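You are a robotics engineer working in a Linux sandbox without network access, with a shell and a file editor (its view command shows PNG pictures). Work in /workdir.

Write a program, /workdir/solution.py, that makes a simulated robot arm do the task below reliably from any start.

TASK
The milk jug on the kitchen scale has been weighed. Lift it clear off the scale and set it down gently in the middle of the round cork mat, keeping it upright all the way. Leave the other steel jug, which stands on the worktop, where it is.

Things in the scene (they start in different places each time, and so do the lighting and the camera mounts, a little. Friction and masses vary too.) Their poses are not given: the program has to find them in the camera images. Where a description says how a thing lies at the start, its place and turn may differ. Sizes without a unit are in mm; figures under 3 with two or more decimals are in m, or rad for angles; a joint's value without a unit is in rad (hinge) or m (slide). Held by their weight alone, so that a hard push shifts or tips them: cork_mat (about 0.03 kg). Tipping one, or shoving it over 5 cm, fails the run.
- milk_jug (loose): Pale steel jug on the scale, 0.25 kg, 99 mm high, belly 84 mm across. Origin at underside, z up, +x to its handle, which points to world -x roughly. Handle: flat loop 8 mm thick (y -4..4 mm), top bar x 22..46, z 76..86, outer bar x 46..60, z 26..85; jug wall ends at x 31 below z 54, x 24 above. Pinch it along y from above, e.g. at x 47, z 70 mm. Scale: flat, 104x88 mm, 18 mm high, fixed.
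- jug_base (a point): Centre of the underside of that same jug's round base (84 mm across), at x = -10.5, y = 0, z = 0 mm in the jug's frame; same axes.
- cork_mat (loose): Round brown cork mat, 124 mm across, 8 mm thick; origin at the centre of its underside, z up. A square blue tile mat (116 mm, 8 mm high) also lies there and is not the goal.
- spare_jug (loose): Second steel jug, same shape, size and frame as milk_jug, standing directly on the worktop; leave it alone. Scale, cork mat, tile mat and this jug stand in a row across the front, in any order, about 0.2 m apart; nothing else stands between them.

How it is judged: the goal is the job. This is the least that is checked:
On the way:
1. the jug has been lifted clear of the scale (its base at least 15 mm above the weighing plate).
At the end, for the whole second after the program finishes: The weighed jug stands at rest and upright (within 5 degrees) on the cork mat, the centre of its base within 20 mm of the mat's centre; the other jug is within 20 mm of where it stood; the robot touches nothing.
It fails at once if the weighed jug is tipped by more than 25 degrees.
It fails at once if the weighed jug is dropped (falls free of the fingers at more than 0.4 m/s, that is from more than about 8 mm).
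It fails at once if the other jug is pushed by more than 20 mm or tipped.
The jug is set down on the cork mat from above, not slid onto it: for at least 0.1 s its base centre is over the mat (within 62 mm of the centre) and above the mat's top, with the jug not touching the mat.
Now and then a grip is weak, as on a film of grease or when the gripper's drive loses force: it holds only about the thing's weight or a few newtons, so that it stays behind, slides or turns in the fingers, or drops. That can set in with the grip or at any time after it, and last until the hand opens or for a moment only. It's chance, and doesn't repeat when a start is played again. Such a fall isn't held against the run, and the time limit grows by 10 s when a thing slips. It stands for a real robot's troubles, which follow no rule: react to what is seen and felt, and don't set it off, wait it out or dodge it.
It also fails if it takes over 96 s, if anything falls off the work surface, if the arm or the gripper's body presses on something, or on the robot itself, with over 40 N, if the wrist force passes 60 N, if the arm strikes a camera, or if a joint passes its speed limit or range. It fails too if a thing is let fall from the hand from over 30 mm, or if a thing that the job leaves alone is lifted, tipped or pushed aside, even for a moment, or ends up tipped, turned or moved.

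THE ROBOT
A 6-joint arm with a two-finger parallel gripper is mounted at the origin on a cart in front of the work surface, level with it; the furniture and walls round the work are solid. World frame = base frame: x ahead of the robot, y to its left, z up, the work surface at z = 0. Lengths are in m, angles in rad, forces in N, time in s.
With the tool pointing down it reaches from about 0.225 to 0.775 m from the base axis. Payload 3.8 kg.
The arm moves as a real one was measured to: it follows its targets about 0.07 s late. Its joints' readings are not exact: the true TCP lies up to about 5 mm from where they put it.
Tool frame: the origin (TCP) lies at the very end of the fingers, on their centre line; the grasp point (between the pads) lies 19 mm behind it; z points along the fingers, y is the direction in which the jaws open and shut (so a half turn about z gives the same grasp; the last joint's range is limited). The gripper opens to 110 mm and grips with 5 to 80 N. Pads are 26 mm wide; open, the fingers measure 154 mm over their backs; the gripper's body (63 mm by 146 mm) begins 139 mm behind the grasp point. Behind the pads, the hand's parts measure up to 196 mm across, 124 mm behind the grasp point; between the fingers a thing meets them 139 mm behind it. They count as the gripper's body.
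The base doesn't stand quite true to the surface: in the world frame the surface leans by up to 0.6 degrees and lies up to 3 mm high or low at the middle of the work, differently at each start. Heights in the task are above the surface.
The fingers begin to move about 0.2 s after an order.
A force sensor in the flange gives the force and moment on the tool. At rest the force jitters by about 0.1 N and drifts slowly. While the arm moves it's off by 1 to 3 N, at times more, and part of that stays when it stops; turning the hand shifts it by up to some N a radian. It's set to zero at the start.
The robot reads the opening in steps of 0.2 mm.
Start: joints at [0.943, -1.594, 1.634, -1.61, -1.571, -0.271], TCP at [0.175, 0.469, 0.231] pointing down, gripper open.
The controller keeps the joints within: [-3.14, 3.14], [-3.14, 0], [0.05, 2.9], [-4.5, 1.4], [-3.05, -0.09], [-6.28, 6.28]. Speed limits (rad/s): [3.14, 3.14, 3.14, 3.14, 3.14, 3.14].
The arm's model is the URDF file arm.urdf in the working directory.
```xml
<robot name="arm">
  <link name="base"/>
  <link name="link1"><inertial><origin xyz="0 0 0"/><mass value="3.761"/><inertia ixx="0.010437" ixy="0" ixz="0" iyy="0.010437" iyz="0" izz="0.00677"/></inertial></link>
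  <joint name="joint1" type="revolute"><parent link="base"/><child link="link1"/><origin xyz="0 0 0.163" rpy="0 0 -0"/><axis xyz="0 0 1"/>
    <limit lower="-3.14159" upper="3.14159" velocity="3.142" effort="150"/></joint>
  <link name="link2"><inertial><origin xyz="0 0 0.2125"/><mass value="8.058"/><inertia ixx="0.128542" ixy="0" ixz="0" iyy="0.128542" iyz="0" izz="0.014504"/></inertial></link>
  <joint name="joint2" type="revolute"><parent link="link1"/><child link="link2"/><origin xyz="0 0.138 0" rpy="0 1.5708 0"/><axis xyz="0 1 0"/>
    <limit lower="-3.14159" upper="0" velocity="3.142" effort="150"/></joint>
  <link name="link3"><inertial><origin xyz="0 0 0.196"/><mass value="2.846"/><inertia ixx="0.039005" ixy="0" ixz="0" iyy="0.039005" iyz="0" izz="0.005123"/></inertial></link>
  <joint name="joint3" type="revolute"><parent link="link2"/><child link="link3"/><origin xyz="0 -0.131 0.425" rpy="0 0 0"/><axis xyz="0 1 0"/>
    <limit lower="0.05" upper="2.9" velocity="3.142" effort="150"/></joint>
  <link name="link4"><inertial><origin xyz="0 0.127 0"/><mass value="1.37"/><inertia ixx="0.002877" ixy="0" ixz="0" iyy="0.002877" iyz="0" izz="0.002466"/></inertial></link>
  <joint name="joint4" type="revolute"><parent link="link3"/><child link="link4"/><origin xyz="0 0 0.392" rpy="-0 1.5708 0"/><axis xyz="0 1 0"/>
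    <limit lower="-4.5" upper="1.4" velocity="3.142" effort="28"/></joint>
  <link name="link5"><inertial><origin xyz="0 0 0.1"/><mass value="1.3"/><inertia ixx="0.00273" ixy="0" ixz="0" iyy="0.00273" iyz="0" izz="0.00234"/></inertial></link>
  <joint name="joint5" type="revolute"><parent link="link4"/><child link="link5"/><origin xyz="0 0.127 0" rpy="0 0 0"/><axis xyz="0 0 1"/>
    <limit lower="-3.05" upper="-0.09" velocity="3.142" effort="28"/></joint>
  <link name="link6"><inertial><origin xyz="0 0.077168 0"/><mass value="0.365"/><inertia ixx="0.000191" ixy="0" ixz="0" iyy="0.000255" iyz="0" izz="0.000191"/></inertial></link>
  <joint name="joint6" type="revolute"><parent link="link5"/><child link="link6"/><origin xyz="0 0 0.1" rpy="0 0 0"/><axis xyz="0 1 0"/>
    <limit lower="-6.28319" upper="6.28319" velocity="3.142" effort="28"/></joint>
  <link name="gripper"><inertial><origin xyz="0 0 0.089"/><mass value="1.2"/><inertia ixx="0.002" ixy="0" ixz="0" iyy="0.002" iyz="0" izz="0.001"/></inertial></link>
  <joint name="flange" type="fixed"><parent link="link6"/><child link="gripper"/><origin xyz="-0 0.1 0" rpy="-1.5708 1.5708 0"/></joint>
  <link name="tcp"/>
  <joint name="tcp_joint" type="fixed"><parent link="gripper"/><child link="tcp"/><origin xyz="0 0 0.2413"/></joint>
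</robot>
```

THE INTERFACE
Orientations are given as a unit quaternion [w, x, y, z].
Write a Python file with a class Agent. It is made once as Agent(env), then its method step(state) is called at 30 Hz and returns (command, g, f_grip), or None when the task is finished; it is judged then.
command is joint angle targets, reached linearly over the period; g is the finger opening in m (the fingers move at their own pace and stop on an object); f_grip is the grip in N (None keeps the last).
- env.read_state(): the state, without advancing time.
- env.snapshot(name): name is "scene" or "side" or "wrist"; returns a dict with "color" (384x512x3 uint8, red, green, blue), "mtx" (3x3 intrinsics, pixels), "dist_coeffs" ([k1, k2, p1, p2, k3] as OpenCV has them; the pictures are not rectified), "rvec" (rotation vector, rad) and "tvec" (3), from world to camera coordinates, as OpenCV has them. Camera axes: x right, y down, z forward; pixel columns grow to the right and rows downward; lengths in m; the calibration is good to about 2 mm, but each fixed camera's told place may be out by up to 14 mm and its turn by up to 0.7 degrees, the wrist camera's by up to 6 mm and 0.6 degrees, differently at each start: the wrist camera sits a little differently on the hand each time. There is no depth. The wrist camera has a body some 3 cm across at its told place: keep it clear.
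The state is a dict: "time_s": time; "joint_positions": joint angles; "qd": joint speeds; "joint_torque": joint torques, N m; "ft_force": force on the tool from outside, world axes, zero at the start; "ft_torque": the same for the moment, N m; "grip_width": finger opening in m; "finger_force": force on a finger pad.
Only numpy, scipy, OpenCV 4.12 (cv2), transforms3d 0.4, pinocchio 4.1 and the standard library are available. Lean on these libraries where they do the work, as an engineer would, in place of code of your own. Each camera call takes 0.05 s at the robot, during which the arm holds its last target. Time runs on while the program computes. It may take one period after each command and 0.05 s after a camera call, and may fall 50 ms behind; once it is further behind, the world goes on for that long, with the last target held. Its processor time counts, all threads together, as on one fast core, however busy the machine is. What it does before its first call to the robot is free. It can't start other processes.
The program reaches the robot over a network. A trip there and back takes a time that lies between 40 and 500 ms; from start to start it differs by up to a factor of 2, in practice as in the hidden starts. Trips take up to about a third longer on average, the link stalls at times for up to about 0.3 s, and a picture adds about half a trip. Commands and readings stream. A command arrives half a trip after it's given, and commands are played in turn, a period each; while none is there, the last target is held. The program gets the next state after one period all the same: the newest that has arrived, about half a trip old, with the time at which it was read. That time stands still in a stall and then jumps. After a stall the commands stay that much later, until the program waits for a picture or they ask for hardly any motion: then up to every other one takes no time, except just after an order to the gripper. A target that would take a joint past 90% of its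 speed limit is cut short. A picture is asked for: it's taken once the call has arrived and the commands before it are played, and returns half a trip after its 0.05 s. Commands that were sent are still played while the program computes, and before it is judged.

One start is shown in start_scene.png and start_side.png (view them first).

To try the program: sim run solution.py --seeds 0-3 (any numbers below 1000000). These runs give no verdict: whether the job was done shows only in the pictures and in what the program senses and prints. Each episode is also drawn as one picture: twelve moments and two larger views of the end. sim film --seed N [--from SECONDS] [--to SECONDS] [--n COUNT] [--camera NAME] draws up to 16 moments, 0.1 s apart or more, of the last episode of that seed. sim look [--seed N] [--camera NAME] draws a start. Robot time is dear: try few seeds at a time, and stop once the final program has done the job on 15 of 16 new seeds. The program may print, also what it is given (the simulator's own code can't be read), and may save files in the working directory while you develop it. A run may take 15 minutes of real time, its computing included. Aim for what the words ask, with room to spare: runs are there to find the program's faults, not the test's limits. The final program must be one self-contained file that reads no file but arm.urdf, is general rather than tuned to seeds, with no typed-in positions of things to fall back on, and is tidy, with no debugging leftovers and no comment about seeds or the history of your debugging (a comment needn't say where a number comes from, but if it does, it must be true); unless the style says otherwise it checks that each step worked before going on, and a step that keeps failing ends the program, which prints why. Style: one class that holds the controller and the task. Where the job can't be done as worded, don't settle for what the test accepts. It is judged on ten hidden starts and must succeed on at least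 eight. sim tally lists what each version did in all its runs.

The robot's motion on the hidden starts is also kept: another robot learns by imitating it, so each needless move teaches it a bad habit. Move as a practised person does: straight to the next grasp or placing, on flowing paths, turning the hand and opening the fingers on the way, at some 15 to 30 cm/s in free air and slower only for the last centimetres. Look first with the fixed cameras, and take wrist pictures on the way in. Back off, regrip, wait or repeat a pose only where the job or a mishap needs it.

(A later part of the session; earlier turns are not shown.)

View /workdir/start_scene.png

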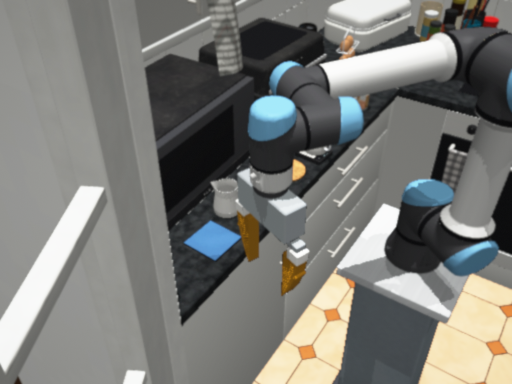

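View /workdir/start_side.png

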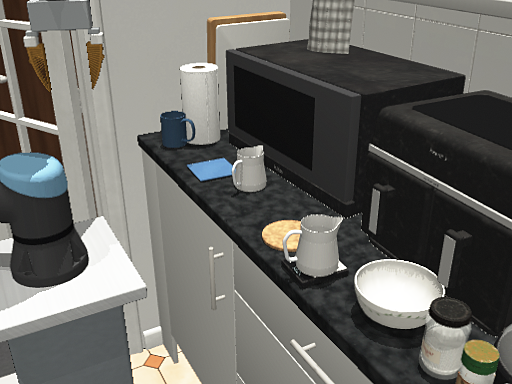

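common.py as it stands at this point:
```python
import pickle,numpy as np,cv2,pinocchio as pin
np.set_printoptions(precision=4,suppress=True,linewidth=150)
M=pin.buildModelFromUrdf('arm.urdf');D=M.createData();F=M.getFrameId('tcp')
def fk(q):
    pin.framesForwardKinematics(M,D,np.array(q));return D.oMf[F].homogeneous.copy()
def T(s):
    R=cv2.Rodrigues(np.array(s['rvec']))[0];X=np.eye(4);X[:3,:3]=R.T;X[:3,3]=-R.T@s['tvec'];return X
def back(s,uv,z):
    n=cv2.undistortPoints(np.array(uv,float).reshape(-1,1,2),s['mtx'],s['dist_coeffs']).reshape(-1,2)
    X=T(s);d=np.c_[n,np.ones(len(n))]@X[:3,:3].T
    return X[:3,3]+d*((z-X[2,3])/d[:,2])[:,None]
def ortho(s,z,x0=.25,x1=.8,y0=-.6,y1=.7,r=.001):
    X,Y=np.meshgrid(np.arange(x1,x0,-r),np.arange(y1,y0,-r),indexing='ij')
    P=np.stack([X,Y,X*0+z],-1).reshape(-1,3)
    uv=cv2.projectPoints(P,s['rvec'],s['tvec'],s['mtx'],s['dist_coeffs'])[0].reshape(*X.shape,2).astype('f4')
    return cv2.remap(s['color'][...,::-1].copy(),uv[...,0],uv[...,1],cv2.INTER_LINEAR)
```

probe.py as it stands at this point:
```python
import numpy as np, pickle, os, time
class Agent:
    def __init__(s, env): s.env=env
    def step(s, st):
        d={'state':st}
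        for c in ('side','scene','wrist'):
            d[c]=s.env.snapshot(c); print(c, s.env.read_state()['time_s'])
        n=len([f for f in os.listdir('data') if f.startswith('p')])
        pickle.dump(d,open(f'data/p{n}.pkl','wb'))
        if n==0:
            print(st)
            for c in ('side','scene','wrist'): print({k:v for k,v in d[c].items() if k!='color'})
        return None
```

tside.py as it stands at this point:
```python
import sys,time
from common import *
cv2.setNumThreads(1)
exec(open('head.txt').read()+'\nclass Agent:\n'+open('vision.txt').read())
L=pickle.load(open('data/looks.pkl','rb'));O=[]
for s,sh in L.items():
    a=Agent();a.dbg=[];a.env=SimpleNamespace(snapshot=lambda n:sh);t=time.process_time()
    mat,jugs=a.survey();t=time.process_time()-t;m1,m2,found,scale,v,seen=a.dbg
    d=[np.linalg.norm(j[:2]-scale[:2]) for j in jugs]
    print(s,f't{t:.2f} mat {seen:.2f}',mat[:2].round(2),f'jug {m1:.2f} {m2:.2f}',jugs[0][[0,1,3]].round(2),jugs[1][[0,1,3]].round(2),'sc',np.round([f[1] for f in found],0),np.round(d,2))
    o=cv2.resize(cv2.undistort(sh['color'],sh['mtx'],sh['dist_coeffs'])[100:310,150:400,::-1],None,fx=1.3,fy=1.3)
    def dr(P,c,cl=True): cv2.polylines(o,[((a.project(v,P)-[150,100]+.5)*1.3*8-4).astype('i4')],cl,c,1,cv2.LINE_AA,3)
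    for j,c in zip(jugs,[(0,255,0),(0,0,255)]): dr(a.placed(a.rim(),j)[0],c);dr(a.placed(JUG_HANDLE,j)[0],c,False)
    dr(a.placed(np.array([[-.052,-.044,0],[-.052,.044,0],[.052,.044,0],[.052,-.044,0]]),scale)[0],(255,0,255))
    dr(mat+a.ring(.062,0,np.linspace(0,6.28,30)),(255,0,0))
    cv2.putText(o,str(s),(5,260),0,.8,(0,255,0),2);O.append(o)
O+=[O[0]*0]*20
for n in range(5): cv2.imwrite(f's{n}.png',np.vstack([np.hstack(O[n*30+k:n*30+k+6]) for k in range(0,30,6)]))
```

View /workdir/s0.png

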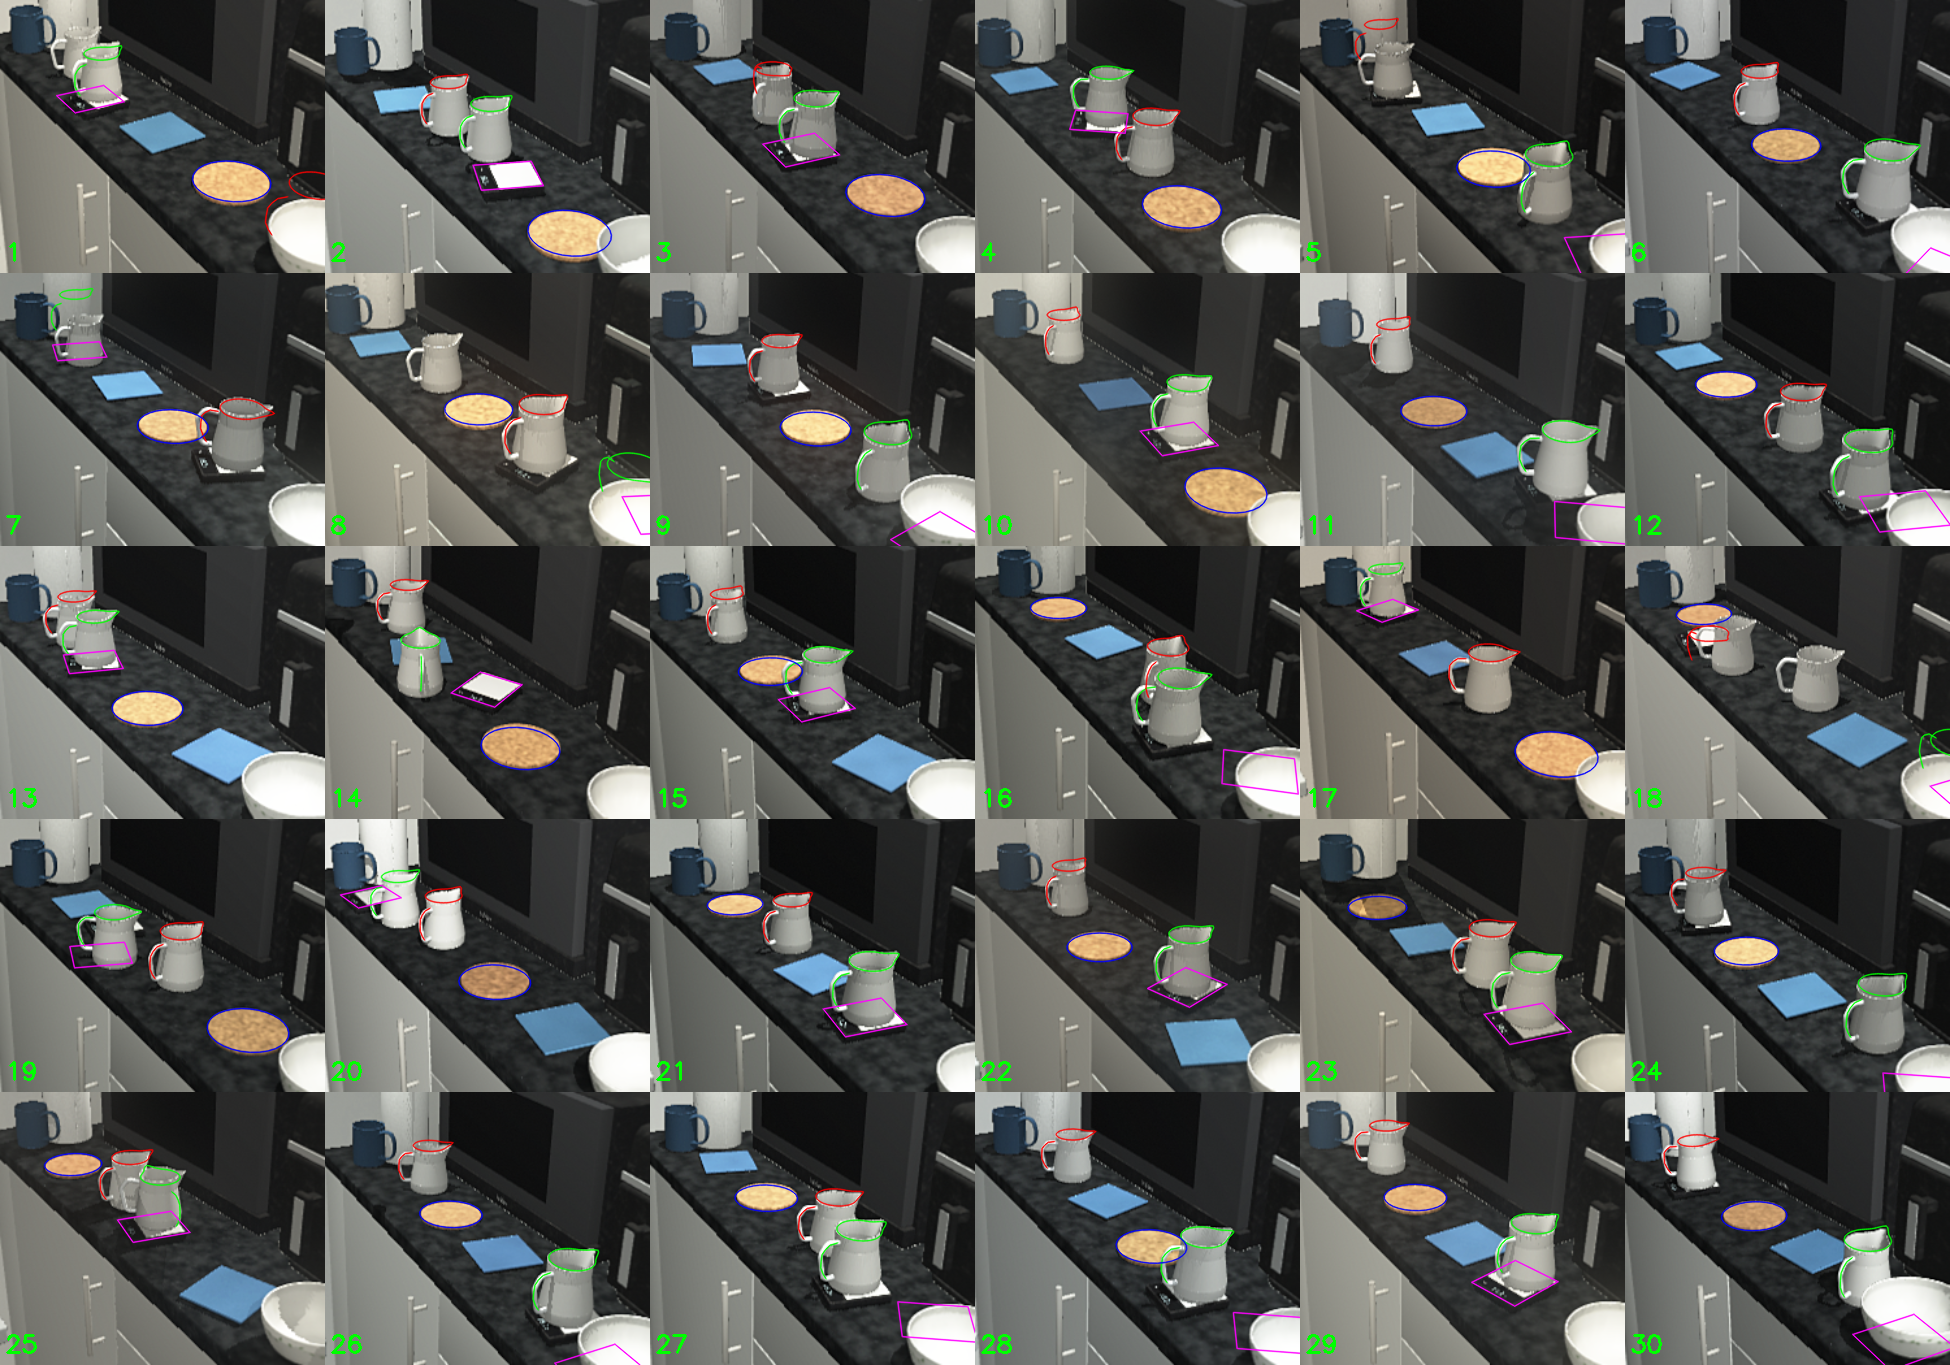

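```bash
cd /workdir; cat > t2.py <<'E'
from common import *
exec(open('head.txt').read()+'\nclass Agent:\n'+open('vision.txt').read())
L=pickle.load(open('data/looks.pkl','rb'));O=[]
for s in (1,5,8,18,25,22,11,87):
    sh=L[s];a=Agent();a.dbg=[];a.env=SimpleNamespace(snapshot=lambda n:sh)
    mat,jugs=a.survey();v=a.dbg[4]
    c=sh['color'];P=a.grid(a.span(.5,.08,.01),a.span(0,.4,.01),[0.])[None]
    print(s,np.percentile(a.sample(v,v.high,P),[5,15,25,35,50,70]),np.percentile(a.sample(v,v.low,P),[5,15,25,35,50,70]),c[300:330,190:200].mean((0,1)))
    g=lambda m:cv2.cvtColor((np.clip(m,0,1)*255).astype('u1'),cv2.COLOR_GRAY2BGR)
    O.append(np.vstack([cv2.resize(i[100:310,150:400],None,fx=1.1,fy=1.1) for i in ((np.sqrt(c[...,::-1]/255)*255).astype('u1'),g(v.pale),g(v.dark/2+.5),g(v.warmth*3+.3))]))
cv2.imwrite('m1.png',np.hstack(O))
E
python t2.py
```

View /workdir/m1.png

```text
1 [ 37.5795  46.3553  51.2139  55.0516  63.4561 193.632 ] [ 33.9227  44.0539  48.9688  52.584   60.5029 131.7289] [131.44   129.4133 119.23  ]
5 [ 39.5758  47.6875  52.125   55.8574  64.1523 153.2602] [ 36.4793  45.5969  49.9062  53.4016  61.2812 126.4141] [99.09   96.3133 88.7933]
8 [ 56.1074  63.4625  67.7041  72.3805  83.6357 187.5828] [ 50.0437  58.4238  62.0352  65.8434  74.7441 145.3248] [147.28   143.1267 129.9633]
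18 [ 42.4875  50.398   55.1016  59.4906 107.     168.5805] [ 39.7938  47.9828  52.375   56.7875  85.875  130.4289] [140.9233 140.05   132.02  ]
25 [ 36.1187  46.2766  51.2129  55.4566  71.1914 156.0531] [ 33.9227  43.6066  48.5137  52.7184  63.7344 125.3166] [119.2967 118.55   111.54  ]
22 [ 48.0812  54.6195  57.9648  60.825   66.0625 148.7547] [ 44.4305  50.9359  54.1797  57.2012  62.0254 116.025 ] [116.5267 115.4267 107.4767]
11 [ 44.5643  49.5922  53.4688  56.6652  62.2148 179.2758] [ 42.0133  47.5646  51.1875  54.0562  59.499  107.7211] [134.8433 135.35   128.9567]
87 [ 30.918   42.9074  48.7578  53.675  110.5332 189.2541] [ 29.3275  40.9836  46.8398  51.6379  80.1562 155.7719] [143.6    142.3167 133.6067]
```

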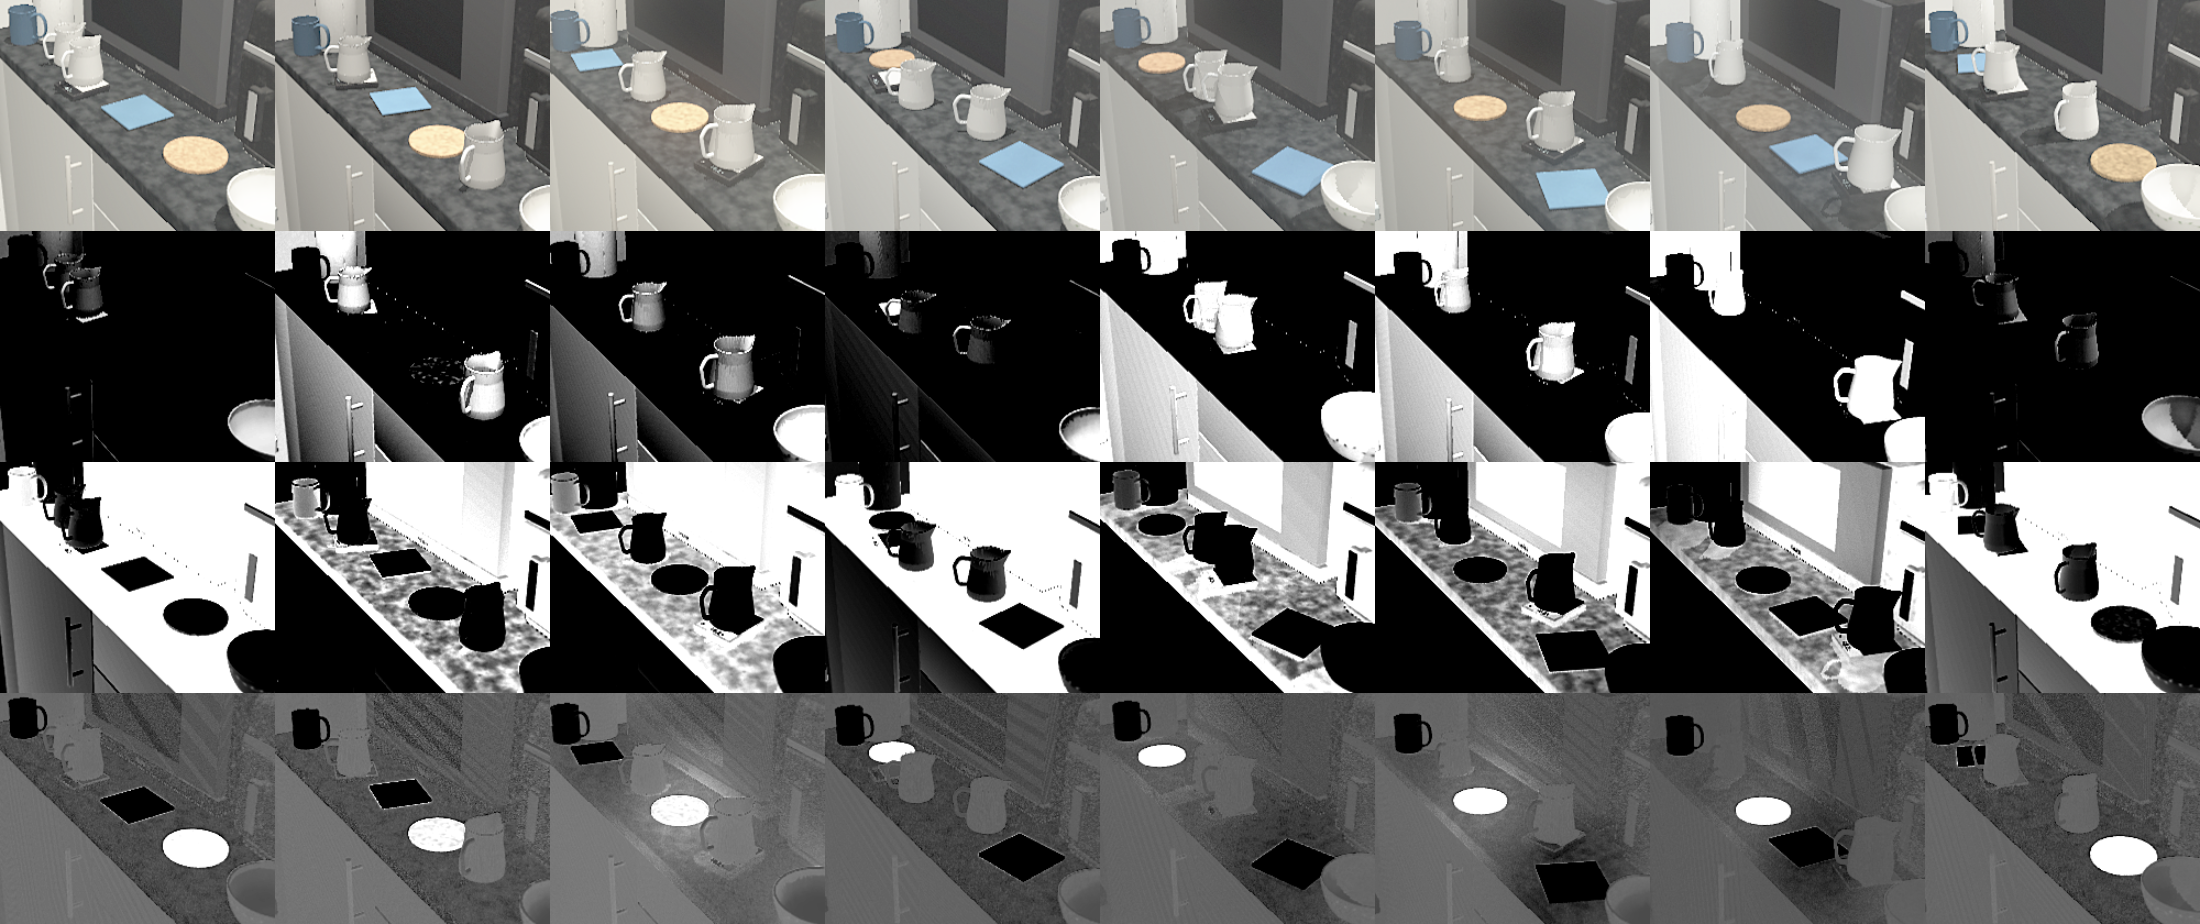

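```bash
cd /workdir; python - <<'E'
s=open('vision.txt').read()
a=s.index('    def rate_shades');b=s.index('    # -------------------------------------------------------------- recog')
s=s[:a]+'''    def rate_shades(self, view):
        """Rate each pixel as pale (0..1) and as dark (-1..1) against the worktop."""
        strip = self.grid(np.arange(*SEARCH_X, 0.01), np.arange(*SEARCH_Y, 0.01), [0.0])[None]
        shades = self.sample(view, view.high, strip)[self.sample(view, view.clear, strip) > 0.99]
        worktop = np.median(shades[shades < 1.6 * np.percentile(shades, 25)])
        neutral = np.clip(2 - np.abs(view.warmth) / 0.1, 0, 1)
        view.pale = neutral * np.clip(np.log(view.low / worktop) / 0.5 - 0.5, 0, 1)
        view.dark = np.clip(np.log(worktop / view.high) / 0.4, -1, 1)

    def hide_crockery(self, view, near):
        """Block out pale things that are too broad to be the scale's plate."""
        pixels_per_m = np.linalg.norm(np.cross(view.rays[0], view.rays[2])) / np.linalg.norm(view.eye - near[:3])
        pale = (view.pale * view.clear > 0.5).astype(np.uint8)
        outside_core = cv2.distanceTransform(pale, cv2.DIST_L2, 3) < 0.043 * pixels_per_m
        view.clear[cv2.distanceTransform(outside_core.astype(np.uint8), cv2.DIST_L2, 3) < 0.06 * pixels_per_m] = 0

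'''+s[b:]
s=s.replace('self.rate_shades(view, mat)','self.rate_shades(view)').replace('''        found = [self''','''        self.hide_crockery(view, min(jugs, key=lambda jug: np.linalg.norm(jug[:3] - view.eye)))
        found = [self''')
open('vision.txt','w').write(s)
E
OMP_NUM_THREADS=1 python tside.py > side.log; awk '{print $1,$4,$8,$9,$10}' side.log | head -0; cat side.log | sed -E 's/mat ([0-9.]+) \[[^]]*\]/\1/' | cut -c1-120
```

View /workdir/s0.png

```text
1 t0.30 0.74 jug 0.52 0.23 [0.49 0.15 0.25] [ 0.51  0.29 -0.1 ] sc [10.  7.] [0.02 0.16]
2 t0.28 0.55 jug 0.77 0.80 [ 0.53 -0.01  0.1 ] [0.52 0.13 0.2 ] sc [ 3. 63.] [0.11 0.24]
3 t0.27 0.96 jug 0.76 0.64 [ 0.5  -0.06 -0.1 ] [0.49 0.08 0.5 ] sc [12. 12.] [0.03 0.15]
4 t0.26 0.74 jug 0.76 0.66 [ 0.54  0.11 -0.4 ] [ 0.51 -0.1  -0.05] sc [14. 16.] [0.04 0.18]
5 t0.27 0.56 jug 0.73 0.25 [ 0.5   0.27 -0.3 ] [ 0.5  -0.27  0.35] sc [ 4. 19.] [0.04 0.51]
6 t0.26 0.78 jug 0.81 0.74 [ 0.53 -0.28 -0.3 ] [0.51 0.08 0.3 ] sc [17. -0.] [0.12 0.31]
7 t0.28 0.91 jug 0.45 0.26 [ 0.53 -0.23 -0.95] [0.5  0.26 0.1 ] sc [8. 3.] [0.02 0.49]
8 t0.25 0.64 jug 0.74 0.69 [ 0.51 -0.22 -0.05] [0.5  0.11 0.  ] sc [14.  1.] [0.02 0.34]
9 t0.25 0.71 jug 0.76 0.71 [0.53 0.1  0.  ] [ 0.5  -0.29  0.3 ] sc [ 7. 14.] [0.02 0.37]
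10 t0.27 0.67 jug 0.72 0.52 [ 0.55 -0.1   0.  ] [0.5 0.3 0.5] sc [17.  9.] [0.04 0.43]
11 t0.25 0.75 jug 0.86 0.56 [ 0.53 -0.27 -0.55] [0.51 0.27 0.3 ] sc [13.  7.] [0.12 0.49]
12 t0.28 0.66 jug 0.68 0.67 [ 0.5  -0.29  0.15] [ 0.5  -0.11  0.  ] sc [1. 9.] [0.02 0.19]
13 t0.26 0.76 jug 0.57 0.17 [ 0.51  0.28 -0.45] [ 0.49  0.15 -0.1 ] sc [11. 13.] [0.12 0.25]
14 t0.26 0.68 jug 0.87 0.48 [0.42 0.03 1.15] [ 0.52  0.3  -0.05] sc [67.  7.] [0.12 0.34]
15 t0.26 0.68 jug 0.88 0.48 [ 0.52 -0.08 -0.35] [0.52 0.29 0.45] sc [11.  6.] [0.01 0.37]
16 t0.25 0.66 jug 0.60 0.45 [ 0.47 -0.21 -0.4 ] [ 0.51 -0.1   0.5 ] sc [14. 14.] [0.02 0.13]
17 t0.26 0.67 jug 0.83 0.46 [0.53 0.35 0.1 ] [ 0.5  -0.11 -0.6 ] sc [ 3. 13.] [0.02 0.45]
18 t0.26 0.65 jug 0.80 0.68 [ 0.46  0.08 -0.45] [ 0.52 -0.1  -0.5 ] sc [ 2. 18.] [0.14 0.33]
19 t0.27 0.80 jug 0.89 0.84 [ 0.44  0.04 -0.65] [ 0.5  -0.09  0.1 ] sc [2. 3.] [0.13 0.24]
20 t0.26 0.74 jug 0.77 0.57 [0.48 0.22 0.1 ] [0.5  0.09 0.35] sc [ 1. 18.] [0.13 0.27]
21 t0.27 0.66 jug 0.74 0.64 [ 0.5  -0.19 -0.15] [0.52 0.1  0.15] sc [ 2. 17.] [0.03 0.31]
22 t0.26 0.81 jug 0.69 0.33 [ 0.54 -0.13  0.05] [0.51 0.27 0.35] sc [14.  8.] [0.02 0.42]
23 t0.27 0.64 jug 0.74 0.66 [ 0.51 -0.23 -0.15] [ 0.51 -0.09 -0.1 ] sc [23. 24.] [0.04 0.17]
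24 t0.29 0.63 jug 0.64 0.35 [ 0.49  0.29 -0.25] [ 0.52 -0.28  0.1 ] sc [ 5. 24.] [0.05 0.52]
25 t0.26 0.68 jug 0.56 0.46 [ 0.5  -0.04  1.55] [0.5  0.07 0.05] sc [12. 11.] [0.02 0.12]
26 t0.27 0.75 jug 0.71 0.54 [ 0.5  -0.27  0.05] [ 0.52  0.26 -0.2 ] sc [9. 8.] [0.03 0.55]
27 t0.27 0.70 jug 0.62 0.57 [ 0.49 -0.22  0.  ] [ 0.52 -0.1  -0.15] sc [15. 17.] [0.02 0.14]
28 t0.26 0.59 jug 0.86 0.65 [ 0.49 -0.23 -0.2 ] [ 0.51  0.27 -0.2 ] sc [12.  5.] [0.03 0.51]
29 t0.27 0.67 jug 0.73 0.61 [ 0.53 -0.22  0.05] [ 0.52  0.29 -0.35] sc [17. 11.] [0.04 0.53]
30 t0.25 0.92 jug 0.71 0.58 [ 0.51 -0.28  0.35] [ 0.48  0.25 -0.6 ] sc [12.  6.] [0.08 0.61]
31 t0.26 0.48 jug 0.54 0.28 [ 0.49 -0.25 -0.35] [ 0.51  0.26 -0.55] sc [18. 13.] [0.02 0.53]
32 t0.27 0.47 jug 0.63 0.64 [ 0.49 -0.24 -0.2 ] [0.5  0.09 0.1 ] sc [20.  1.] [0.03 0.36]
33 t0.26 0.58 jug 0.76 0.51 [ 0.46 -0.24 -0.45] [0.5  0.27 0.3 ] sc [22.  0.] [0.03 0.55]
34 t0.27 0.62 jug 0.79 0.73 [ 0.53 -0.07 -0.5 ] [ 0.51 -0.27  0.55] sc [ 3. 10.] [0.03 0.19]
35 t0.28 0.68 jug 0.73 0.71 [ 0.53  0.22 -0.2 ] [ 0.52 -0.29 -0.55] sc [14.  8.] [0.03 0.48]
36 t0.26 0.49 jug 0.83 0.75 [ 0.47  0.1  -0.2 ] [ 0.51 -0.11 -0.3 ] sc [ 2. 16.] [0.03 0.19]
37 t0.26 0.72 jug 0.79 0.66 [ 0.48 -0.14  0.1 ] [ 0.5 -0.3 -0.4] sc [15. 15.] [0.04 0.12]
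38 t0.26 0.75 jug 0.37 0.28 [0.52 0.07 0.  ] [ 0.52 -0.11  0.05] sc [12.  8.] [0.02 0.16]
39 t0.26 0.64 jug 0.76 0.68 [ 0.52 -0.1   0.15] [0.51 0.09 0.  ] sc [8. 2.] [0.02 0.2 ]
40 t0.26 0.69 jug 0.76 0.56 [ 0.51 -0.29 -0.2 ] [ 0.51  0.23 -0.75] sc [15. 11.] [0.2  0.71]
41 t0.26 0.70 jug 0.91 0.56 [ 0.5   0.29 -0.55] [ 0.48 -0.22  0.5 ] sc [ 8. 12.] [0.13 0.64]
42 t0.26 0.53 jug 0.71 0.69 [ 0.47 -0.09  0.25] [ 0.5 -0.3 -0.3] sc [12. 24.] [0.03 0.19]
43 t0.25 0.75 jug 0.87 0.74 [ 0.5  -0.05  0.9 ] [ 0.5 -0.3 -0.6] sc [15.  4.] [0.04 0.22]
44 t0.27 0.69 jug 0.86 0.76 [ 0.49 -0.19  0.9 ] [ 0.49  0.07 -0.55] sc [9. 3.] [0.02 0.28]
45 t0.26 0.72 jug 0.92 0.74 [ 0.54  0.16 -0.6 ] [ 0.51 -0.09  0.  ] sc [ 7. 17.] [0.04 0.23]
46 t0.25 0.70 jug 0.84 0.51 [ 0.46  0.21 -0.05] [ 0.51 -0.28  0.35] sc [0. 2.] [0.05 0.54]
47 t0.25 0.64 jug 0.63 0.55 [ 0.48 -0.21 -0.25] [ 0.52 -0.1  -0.1 ] sc [11. 13.] [0.02 0.14]
48 t0.26 0.71 jug 0.72 0.63 [0.5  0.21 0.15] [ 0.52 -0.3  -0.15] sc [13. 14.] [0.02 0.49]
49 t0.26 0.40 jug 0.56 0.28 [0.48 0.03 0.2 ] [0.51 0.28 0.05] sc [15.  3.] [0.02 0.28]
50 t0.26 0.58 jug 0.77 0.61 [0.5  0.29 0.55] [ 0.5  -0.2   0.35] sc [16. 19.] [0.14 0.63]
51 t0.27 0.53 jug 0.81 0.48 [ 0.51 -0.22  0.3 ] [ 0.5   0.28 -0.75] sc [11.  6.] [0.04 0.54]
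52 t0.28 0.61 jug 0.89 0.71 [ 0.47  0.16 -0.05] [ 0.51 -0.09 -0.4 ] sc [12. 35.] [0.05 0.2 ]
53 t0.27 0.63 jug 0.95 0.85 [0.53 0.12 0.  ] [ 0.53 -0.28  0.35] sc [12. 14.] [0.02 0.38]
54 t0.27 0.77 jug 0.81 0.89 [ 0.5  -0.26  0.  ] [ 0.5  -0.11 -0.1 ] sc [14.  7.] [0.01 0.17]
55 t0.25 0.49 jug 0.86 0.43 [0.51 0.3  0.2 ] [0.52 0.11 0.5 ] sc [19. 19.] [0.04 0.15]
56 t0.28 0.68 jug 0.96 0.43 [0.49 0.34 0.9 ] [0.52 0.09 0.55] sc [ 4. 25.] [0.03 0.22]
57 t0.26 0.63 jug 0.75 0.65 [ 0.49  0.04 -0.05] [ 0.5  -0.29  0.15] sc [19.  5.] [0.03 0.3 ]
58 t0.26 0.59 jug 0.92 0.79 [0.5  0.1  0.05] [ 0.49 -0.14 -0.35] sc [29. 29.] [0.12 0.12]
59 t0.26 0.67 jug 0.87 0.49 [ 0.53  0.08 -0.55] [ 0.5   0.27 -0.45] sc [13.  8.] [0.02 0.2 ]
60 t0.24 0.68 jug 0.84 0.60 [ 0.5  -0.18  0.5 ] [0.52 0.29 0.1 ] sc [28.  7.] [0.04 0.52]
61 t0.26 0.62 jug 0.52 0.27 [0.5  0.16 0.7 ] [ 0.51  0.27 -0.05] sc [16. 19.] [0.03 0.14]
62 t0.26 0.76 jug 0.83 0.79 [ 0.51 -0.24 -0.35] [ 0.51 -0.1  -0.05] sc [15. 15.] [0.02 0.16]
63 t0.26 0.69 jug 0.86 0.73 [ 0.55 -0.02  0.05] [ 0.51 -0.28 -0.15] sc [ 9. 24.] [0.05 0.22]
64 t0.26 0.70 jug 0.67 0.63 [ 0.51 -0.19 -0.2 ] [0.51 0.27 0.1 ] sc [23.  8.] [0.04 0.49]
65 t0.27 0.71 jug 0.89 0.78 [ 0.47 -0.2   0.5 ] [0.5  0.09 0.4 ] sc [7. 3.] [0.01 0.28]
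66 t0.27 0.56 jug 0.38 0.40 [ 0.5  -0.28  0.05] [ 0.52  0.09 -0.2 ] sc [29.  1.] [0.06 0.41]
67 t0.26 0.47 jug 0.83 0.75 [ 0.49 -0.15  0.  ] [0.51 0.09 0.2 ] sc [ 5. 17.] [0.03 0.26]
68 t0.27 0.70 jug 0.85 0.81 [ 0.51  0.01 -0.85] [ 0.51 -0.3  -0.55] sc [12. 27.] [0.13 0.45]
69 t0.26 0.67 jug 0.75 0.40 [0.52 0.3  0.5 ] [ 0.41 -0.32 -1.6 ] sc [ 9. 18.] [0.13 0.76]
70 t0.25 0.76 jug 0.91 0.38 [0.49 0.32 0.2 ] [ 0.5   0.09 -0.2 ] sc [0. 0.] [0.13 0.16]
71 t0.26 0.76 jug 0.80 0.66 [ 0.5  -0.06 -0.35] [ 0.5   0.09 -0.25] sc [8. 8.] [0.02 0.15]
72 t0.25 0.68 jug 0.57 0.33 [ 0.46 -0.01 -0.2 ] [0.52 0.09 0.1 ] sc [15. 15.] [0.02 0.14]
73 t0.26 0.90 jug 0.81 0.56 [0.48 0.34 0.2 ] [ 0.51  0.07 -0.3 ] sc [ 1. 14.] [0.03 0.25]
74 t0.26 0.62 jug 0.57 0.29 [0.48 0.11 0.  ] [ 0.51  0.29 -0.5 ] sc [25.  6.] [0.05 0.23]
75 t0.24 0.79 jug 0.78 0.75 [ 0.5  -0.11 -0.1 ] [0.5  0.08 0.55] sc [ 1. 21.] [0.03 0.22]
76 t0.26 0.75 jug 0.84 0.58 [ 0.51  0.27 -0.55] [ 0.54  0.06 -0.35] sc [6. 6.] [0.16 0.36]
77 t0.26 0.70 jug 0.83 0.61 [ 0.5  -0.22  0.3 ] [0.5  0.28 0.55] sc [14.  6.] [0.02 0.52]
78 t0.27 0.66 jug 0.59 0.22 [0.54 0.42 0.  ] [ 0.51 -0.29 -0.4 ] sc [ 5. 26.] [0.07 0.64]
79 t0.25 0.68 jug 0.90 0.64 [ 0.49  0.24 -0.95] [ 0.5  -0.29 -0.45] sc [ 1. 36.] [0.14 0.67]
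80 t0.26 0.62 jug 0.92 0.70 [0.43 0.38 0.6 ] [ 0.52 -0.1  -0.2 ] sc [ 4. 65.] [0.12 0.39]
81 t0.28 0.56 jug 0.82 0.54 [ 0.48  0.31 -0.5 ] [ 0.51 -0.1   0.2 ] sc [ 1. 10.] [0.02 0.4 ]
82 t0.25 0.65 jug 0.91 0.64 [ 0.47 -0.06 -0.15] [ 0.52 -0.3   0.  ] sc [11.  3.] [0.02 0.24]
83 t0.25 0.64 jug 0.91 0.45 [ 0.48  0.31 -0.35] [ 0.5   0.08 -0.1 ] sc [ 2. 13.] [0.03 0.2 ]
84 t0.27 0.67 jug 0.87 0.59 [ 0.5  -0.22  0.3 ] [0.51 0.29 0.25] sc [55.  7.] [0.1  0.61]
85 t0.26 0.72 jug 0.81 0.68 [0.42 0.21 0.35] [ 0.5  -0.29 -0.35] sc [ 3. 65.] [0.12 0.4 ]
86 t0.27 0.58 jug 0.89 0.75 [ 0.5   0.15 -0.55] [ 0.51 -0.09  0.1 ] sc [6. 9.] [0.05 0.29]
87 t0.26 0.78 jug 0.82 0.61 [ 0.48  0.19 -0.65] [ 0.51 -0.1   0.2 ] sc [ 7. 23.] [0.04 0.26]
88 t0.26 0.51 jug 0.68 0.46 [ 0.48 -0.29 -0.05] [ 0.51  0.27 -0.3 ] sc [7. 6.] [0.03 0.57]
89 t0.27 0.71 jug 0.85 0.62 [ 0.49 -0.38 -0.95] [ 0.52  0.27 -0.4 ] sc [11. 10.] [0.01 0.65]
90 t0.27 0.45 jug 0.91 0.79 [ 0.49 -0.21  0.35] [ 0.5   0.09 -0.15] sc [ 6. 19.] [0.03 0.33]
91 t0.27 0.65 jug 0.89 0.68 [0.53 0.23 0.05] [ 0.51 -0.29 -0.4 ] sc [ 2. 31.] [0.06 0.48]
92 t0.26 0.68 jug 0.63 0.59 [ 0.54  0.06 -0.1 ] [ 0.5  -0.09  0.2 ] sc [7. 7.] [0.04 0.11]
93 t0.26 0.70 jug 0.72 0.81 [ 0.5  -0.28  0.1 ] [0.52 0.1  0.45] sc [ 8. -1.] [0.18 0.54]
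94 t0.28 0.69 jug 0.83 0.79 [ 0.54  0.01 -0.5 ] [ 0.5  -0.28 -0.15] sc [11.  2.] [0.02 0.29]
95 t0.26 0.69 jug 0.75 0.46 [ 0.53  0.31 -0.4 ] [0.51 0.11 0.35] sc [ 5. 17.] [0.13 0.33]
96 t0.26 0.78 jug 0.55 0.48 [ 0.5   0.26 -0.7 ] [ 0.52 -0.3   0.05] sc [16. 13.] [0.14 0.69]
97 t0.26 0.38 jug 0.77 0.57 [ 0.54  0.02 -0.15] [ 0.51  0.3  -0.3 ] sc [28. 14.] [0.05 0.32]
98 t0.26 0.69 jug 0.91 0.47 [ 0.51  0.35 -0.55] [ 0.5  -0.1   0.45] sc [1. 7.] [0.13 0.57]
99 t0.27 0.75 jug 0.57 0.53 [ 0.54 -0.06  0.1 ] [ 0.51  0.09 -0.2 ] sc [ 2. 16.] [0.04 0.17]
100 t0.28 0.69 jug 0.34 0.17 [ 0.48  0.21 -0.05] [ 0.51 -0.3   0.  ] sc [13. 16.] [0.03 0.49]
101 t0.26 0.51 jug 0.68 0.39 [0.49 0.35 0.15] [0.52 0.08 0.1 ] sc [ 2. 13.] [0.12 0.37]
102 t0.26 0.73 jug 0.83 0.60 [0.52 0.28 0.55] [ 0.54 -0.04 -0.45] sc [15. 22.] [0.13 0.45]
103 t0.25 0.43 jug 0.36 0.11 [ 0.51  0.27 -0.35] [ 0.52  0.19 -0.55] sc [11. 12.] [0.14 0.23]
104 t0.25 0.52 jug 0.66 0.56 [ 0.51 -0.01 -0.2 ] [0.52 0.1  0.  ] sc [65.  2.] [0.11 0.22]
105 t0.28 0.52 jug 0.46 0.30 [ 0.52  0.21 -0.15] [ 0.51 -0.11  0.05] sc [ 1. 13.] [0.02 0.3 ]
106 t0.27 0.69 jug 0.56 0.39 [ 0.52 -0.02  0.05] [ 0.52  0.07 -0.5 ] sc [33. 34.] [0.05 0.13]
107 t0.28 0.67 jug 0.94 0.48 [0.46 0.26 0.4 ] [ 0.5  -0.28  0.55] sc [ 2. 17.] [0.03 0.51]
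108 t0.26 0.69 jug 0.51 0.20 [0.5  0.18 0.05] [ 0.5   0.26 -0.35] sc [13. 13.] [0.03 0.11]
109 t0.26 0.65 jug 0.81 0.63 [ 0.56 -0.11 -0.75] [ 0.51 -0.27  0.3 ] sc [13. 11.] [0.03 0.14]
110 t0.34 0.77 jug 0.88 0.82 [ 0.48 -0.23 -0.1 ] [0.52 0.08 0.15] sc [ 8. 11.] [0.02 0.33]
111 t0.28 0.64 jug 0.95 0.83 [ 0.43 -0.32 -0.3 ] [0.49 0.09 0.55] sc [ 2. 16.] [0.13 0.29]
112 t0.27 0.80 jug 0.86 0.64 [ 0.52 -0.1  -0.65] [0.52 0.27 0.05] sc [11. 10.] [0.02 0.38]
113 t0.28 0.62 jug 0.70 0.72 [ 0.52  0.11 -0.3 ] [ 0.51 -0.08  0.25] sc [16.  8.] [0.04 0.17]
114 t0.31 0.64 jug 0.82 0.60 [ 0.51 -0.    0.55] [0.51 0.28 0.55] sc [29. 21.] [0.04 0.32]
115 t0.28 0.78 jug 0.51 0.41 [ 0.49 -0.05 -0.1 ] [0.51 0.09 0.15] sc [11. 11.] [0.02 0.16]
116 t0.28 0.57 jug 0.88 0.62 [ 0.4  -0.23  0.45] [ 0.52  0.27 -0.15] sc [48.  8.] [0.12 0.6 ]
117 t0.26 0.79 jug 0.96 0.37 [0.5  0.31 0.3 ] [ 0.5  -0.28  0.35] sc [0. 0.] [0.09 0.68]
118 t0.27 0.64 jug 0.76 0.64 [0.51 0.03 0.2 ] [ 0.51 -0.11  0.15] sc [ 2. 59.] [0.13 0.26]
119 t0.25 0.66 jug 0.74 0.76 [ 0.51 -0.29 -0.15] [ 0.46 -0.15 -1.  ] sc [ 7. 16.] [0.18 0.31]
120 t0.27 0.64 jug 0.70 0.44 [ 0.54 -0.04 -0.4 ] [ 0.52  0.07 -0.15] sc [15. 14.] [0.03 0.13]
121 t0.27 0.65 jug 0.93 0.85 [ 0.48 -0.21  0.  ] [0.51 0.09 0.1 ] sc [ 1. 11.] [0.02 0.32]
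122 t0.27 0.67 jug 0.73 0.54 [ 0.51  0.28 -0.05] [ 0.5 -0.3 -0.4] sc [ 8. 10.] [0.15 0.74]
123 t0.26 0.58 jug 0.73 0.39 [ 0.48  0.08 -0.25] [0.52 0.27 0.2 ] sc [15. 14.] [0.03 0.23]
124 t0.26 0.65 jug 0.81 0.76 [ 0.5  -0.24 -0.1 ] [ 0.51 -0.09  0.  ] sc [10.  5.] [0.02 0.17]
125 t0.25 0.61 jug 0.22 0.02 [ 0.51  0.06 -0.85] [ 0.46 -0.15 -0.65] sc [12. 11.] [0.08 0.14]
126 t0.28 0.47 jug 0.85 0.83 [ 0.48 -0.02  0.7 ] [ 0.51 -0.3  -0.2 ] sc [20.  9.] [0.03 0.25]
127 t0.25 0.73 jug 0.91 0.44 [0.48 0.35 0.45] [ 0.5   0.08 -0.2 ] sc [ 1. 37.] [0.04 0.23]
128 t0.28 0.70 jug 0.76 0.70 [ 0.54 -0.21 -0.2 ] [ 0.5  -0.1  -0.25] sc [30. 29.] [0.04 0.15]
129 t0.27 0.65 jug 0.85 0.79 [ 0.51 -0.28  0.55] [ 0.52 -0.09  0.25] sc [9. 3.] [0.03 0.21]
130 t0.27 0.64 jug 0.74 0.63 [ 0.52 -0.02  0.1 ] [ 0.52 -0.3  -0.05] sc [24. 10.] [0.04 0.25]
```

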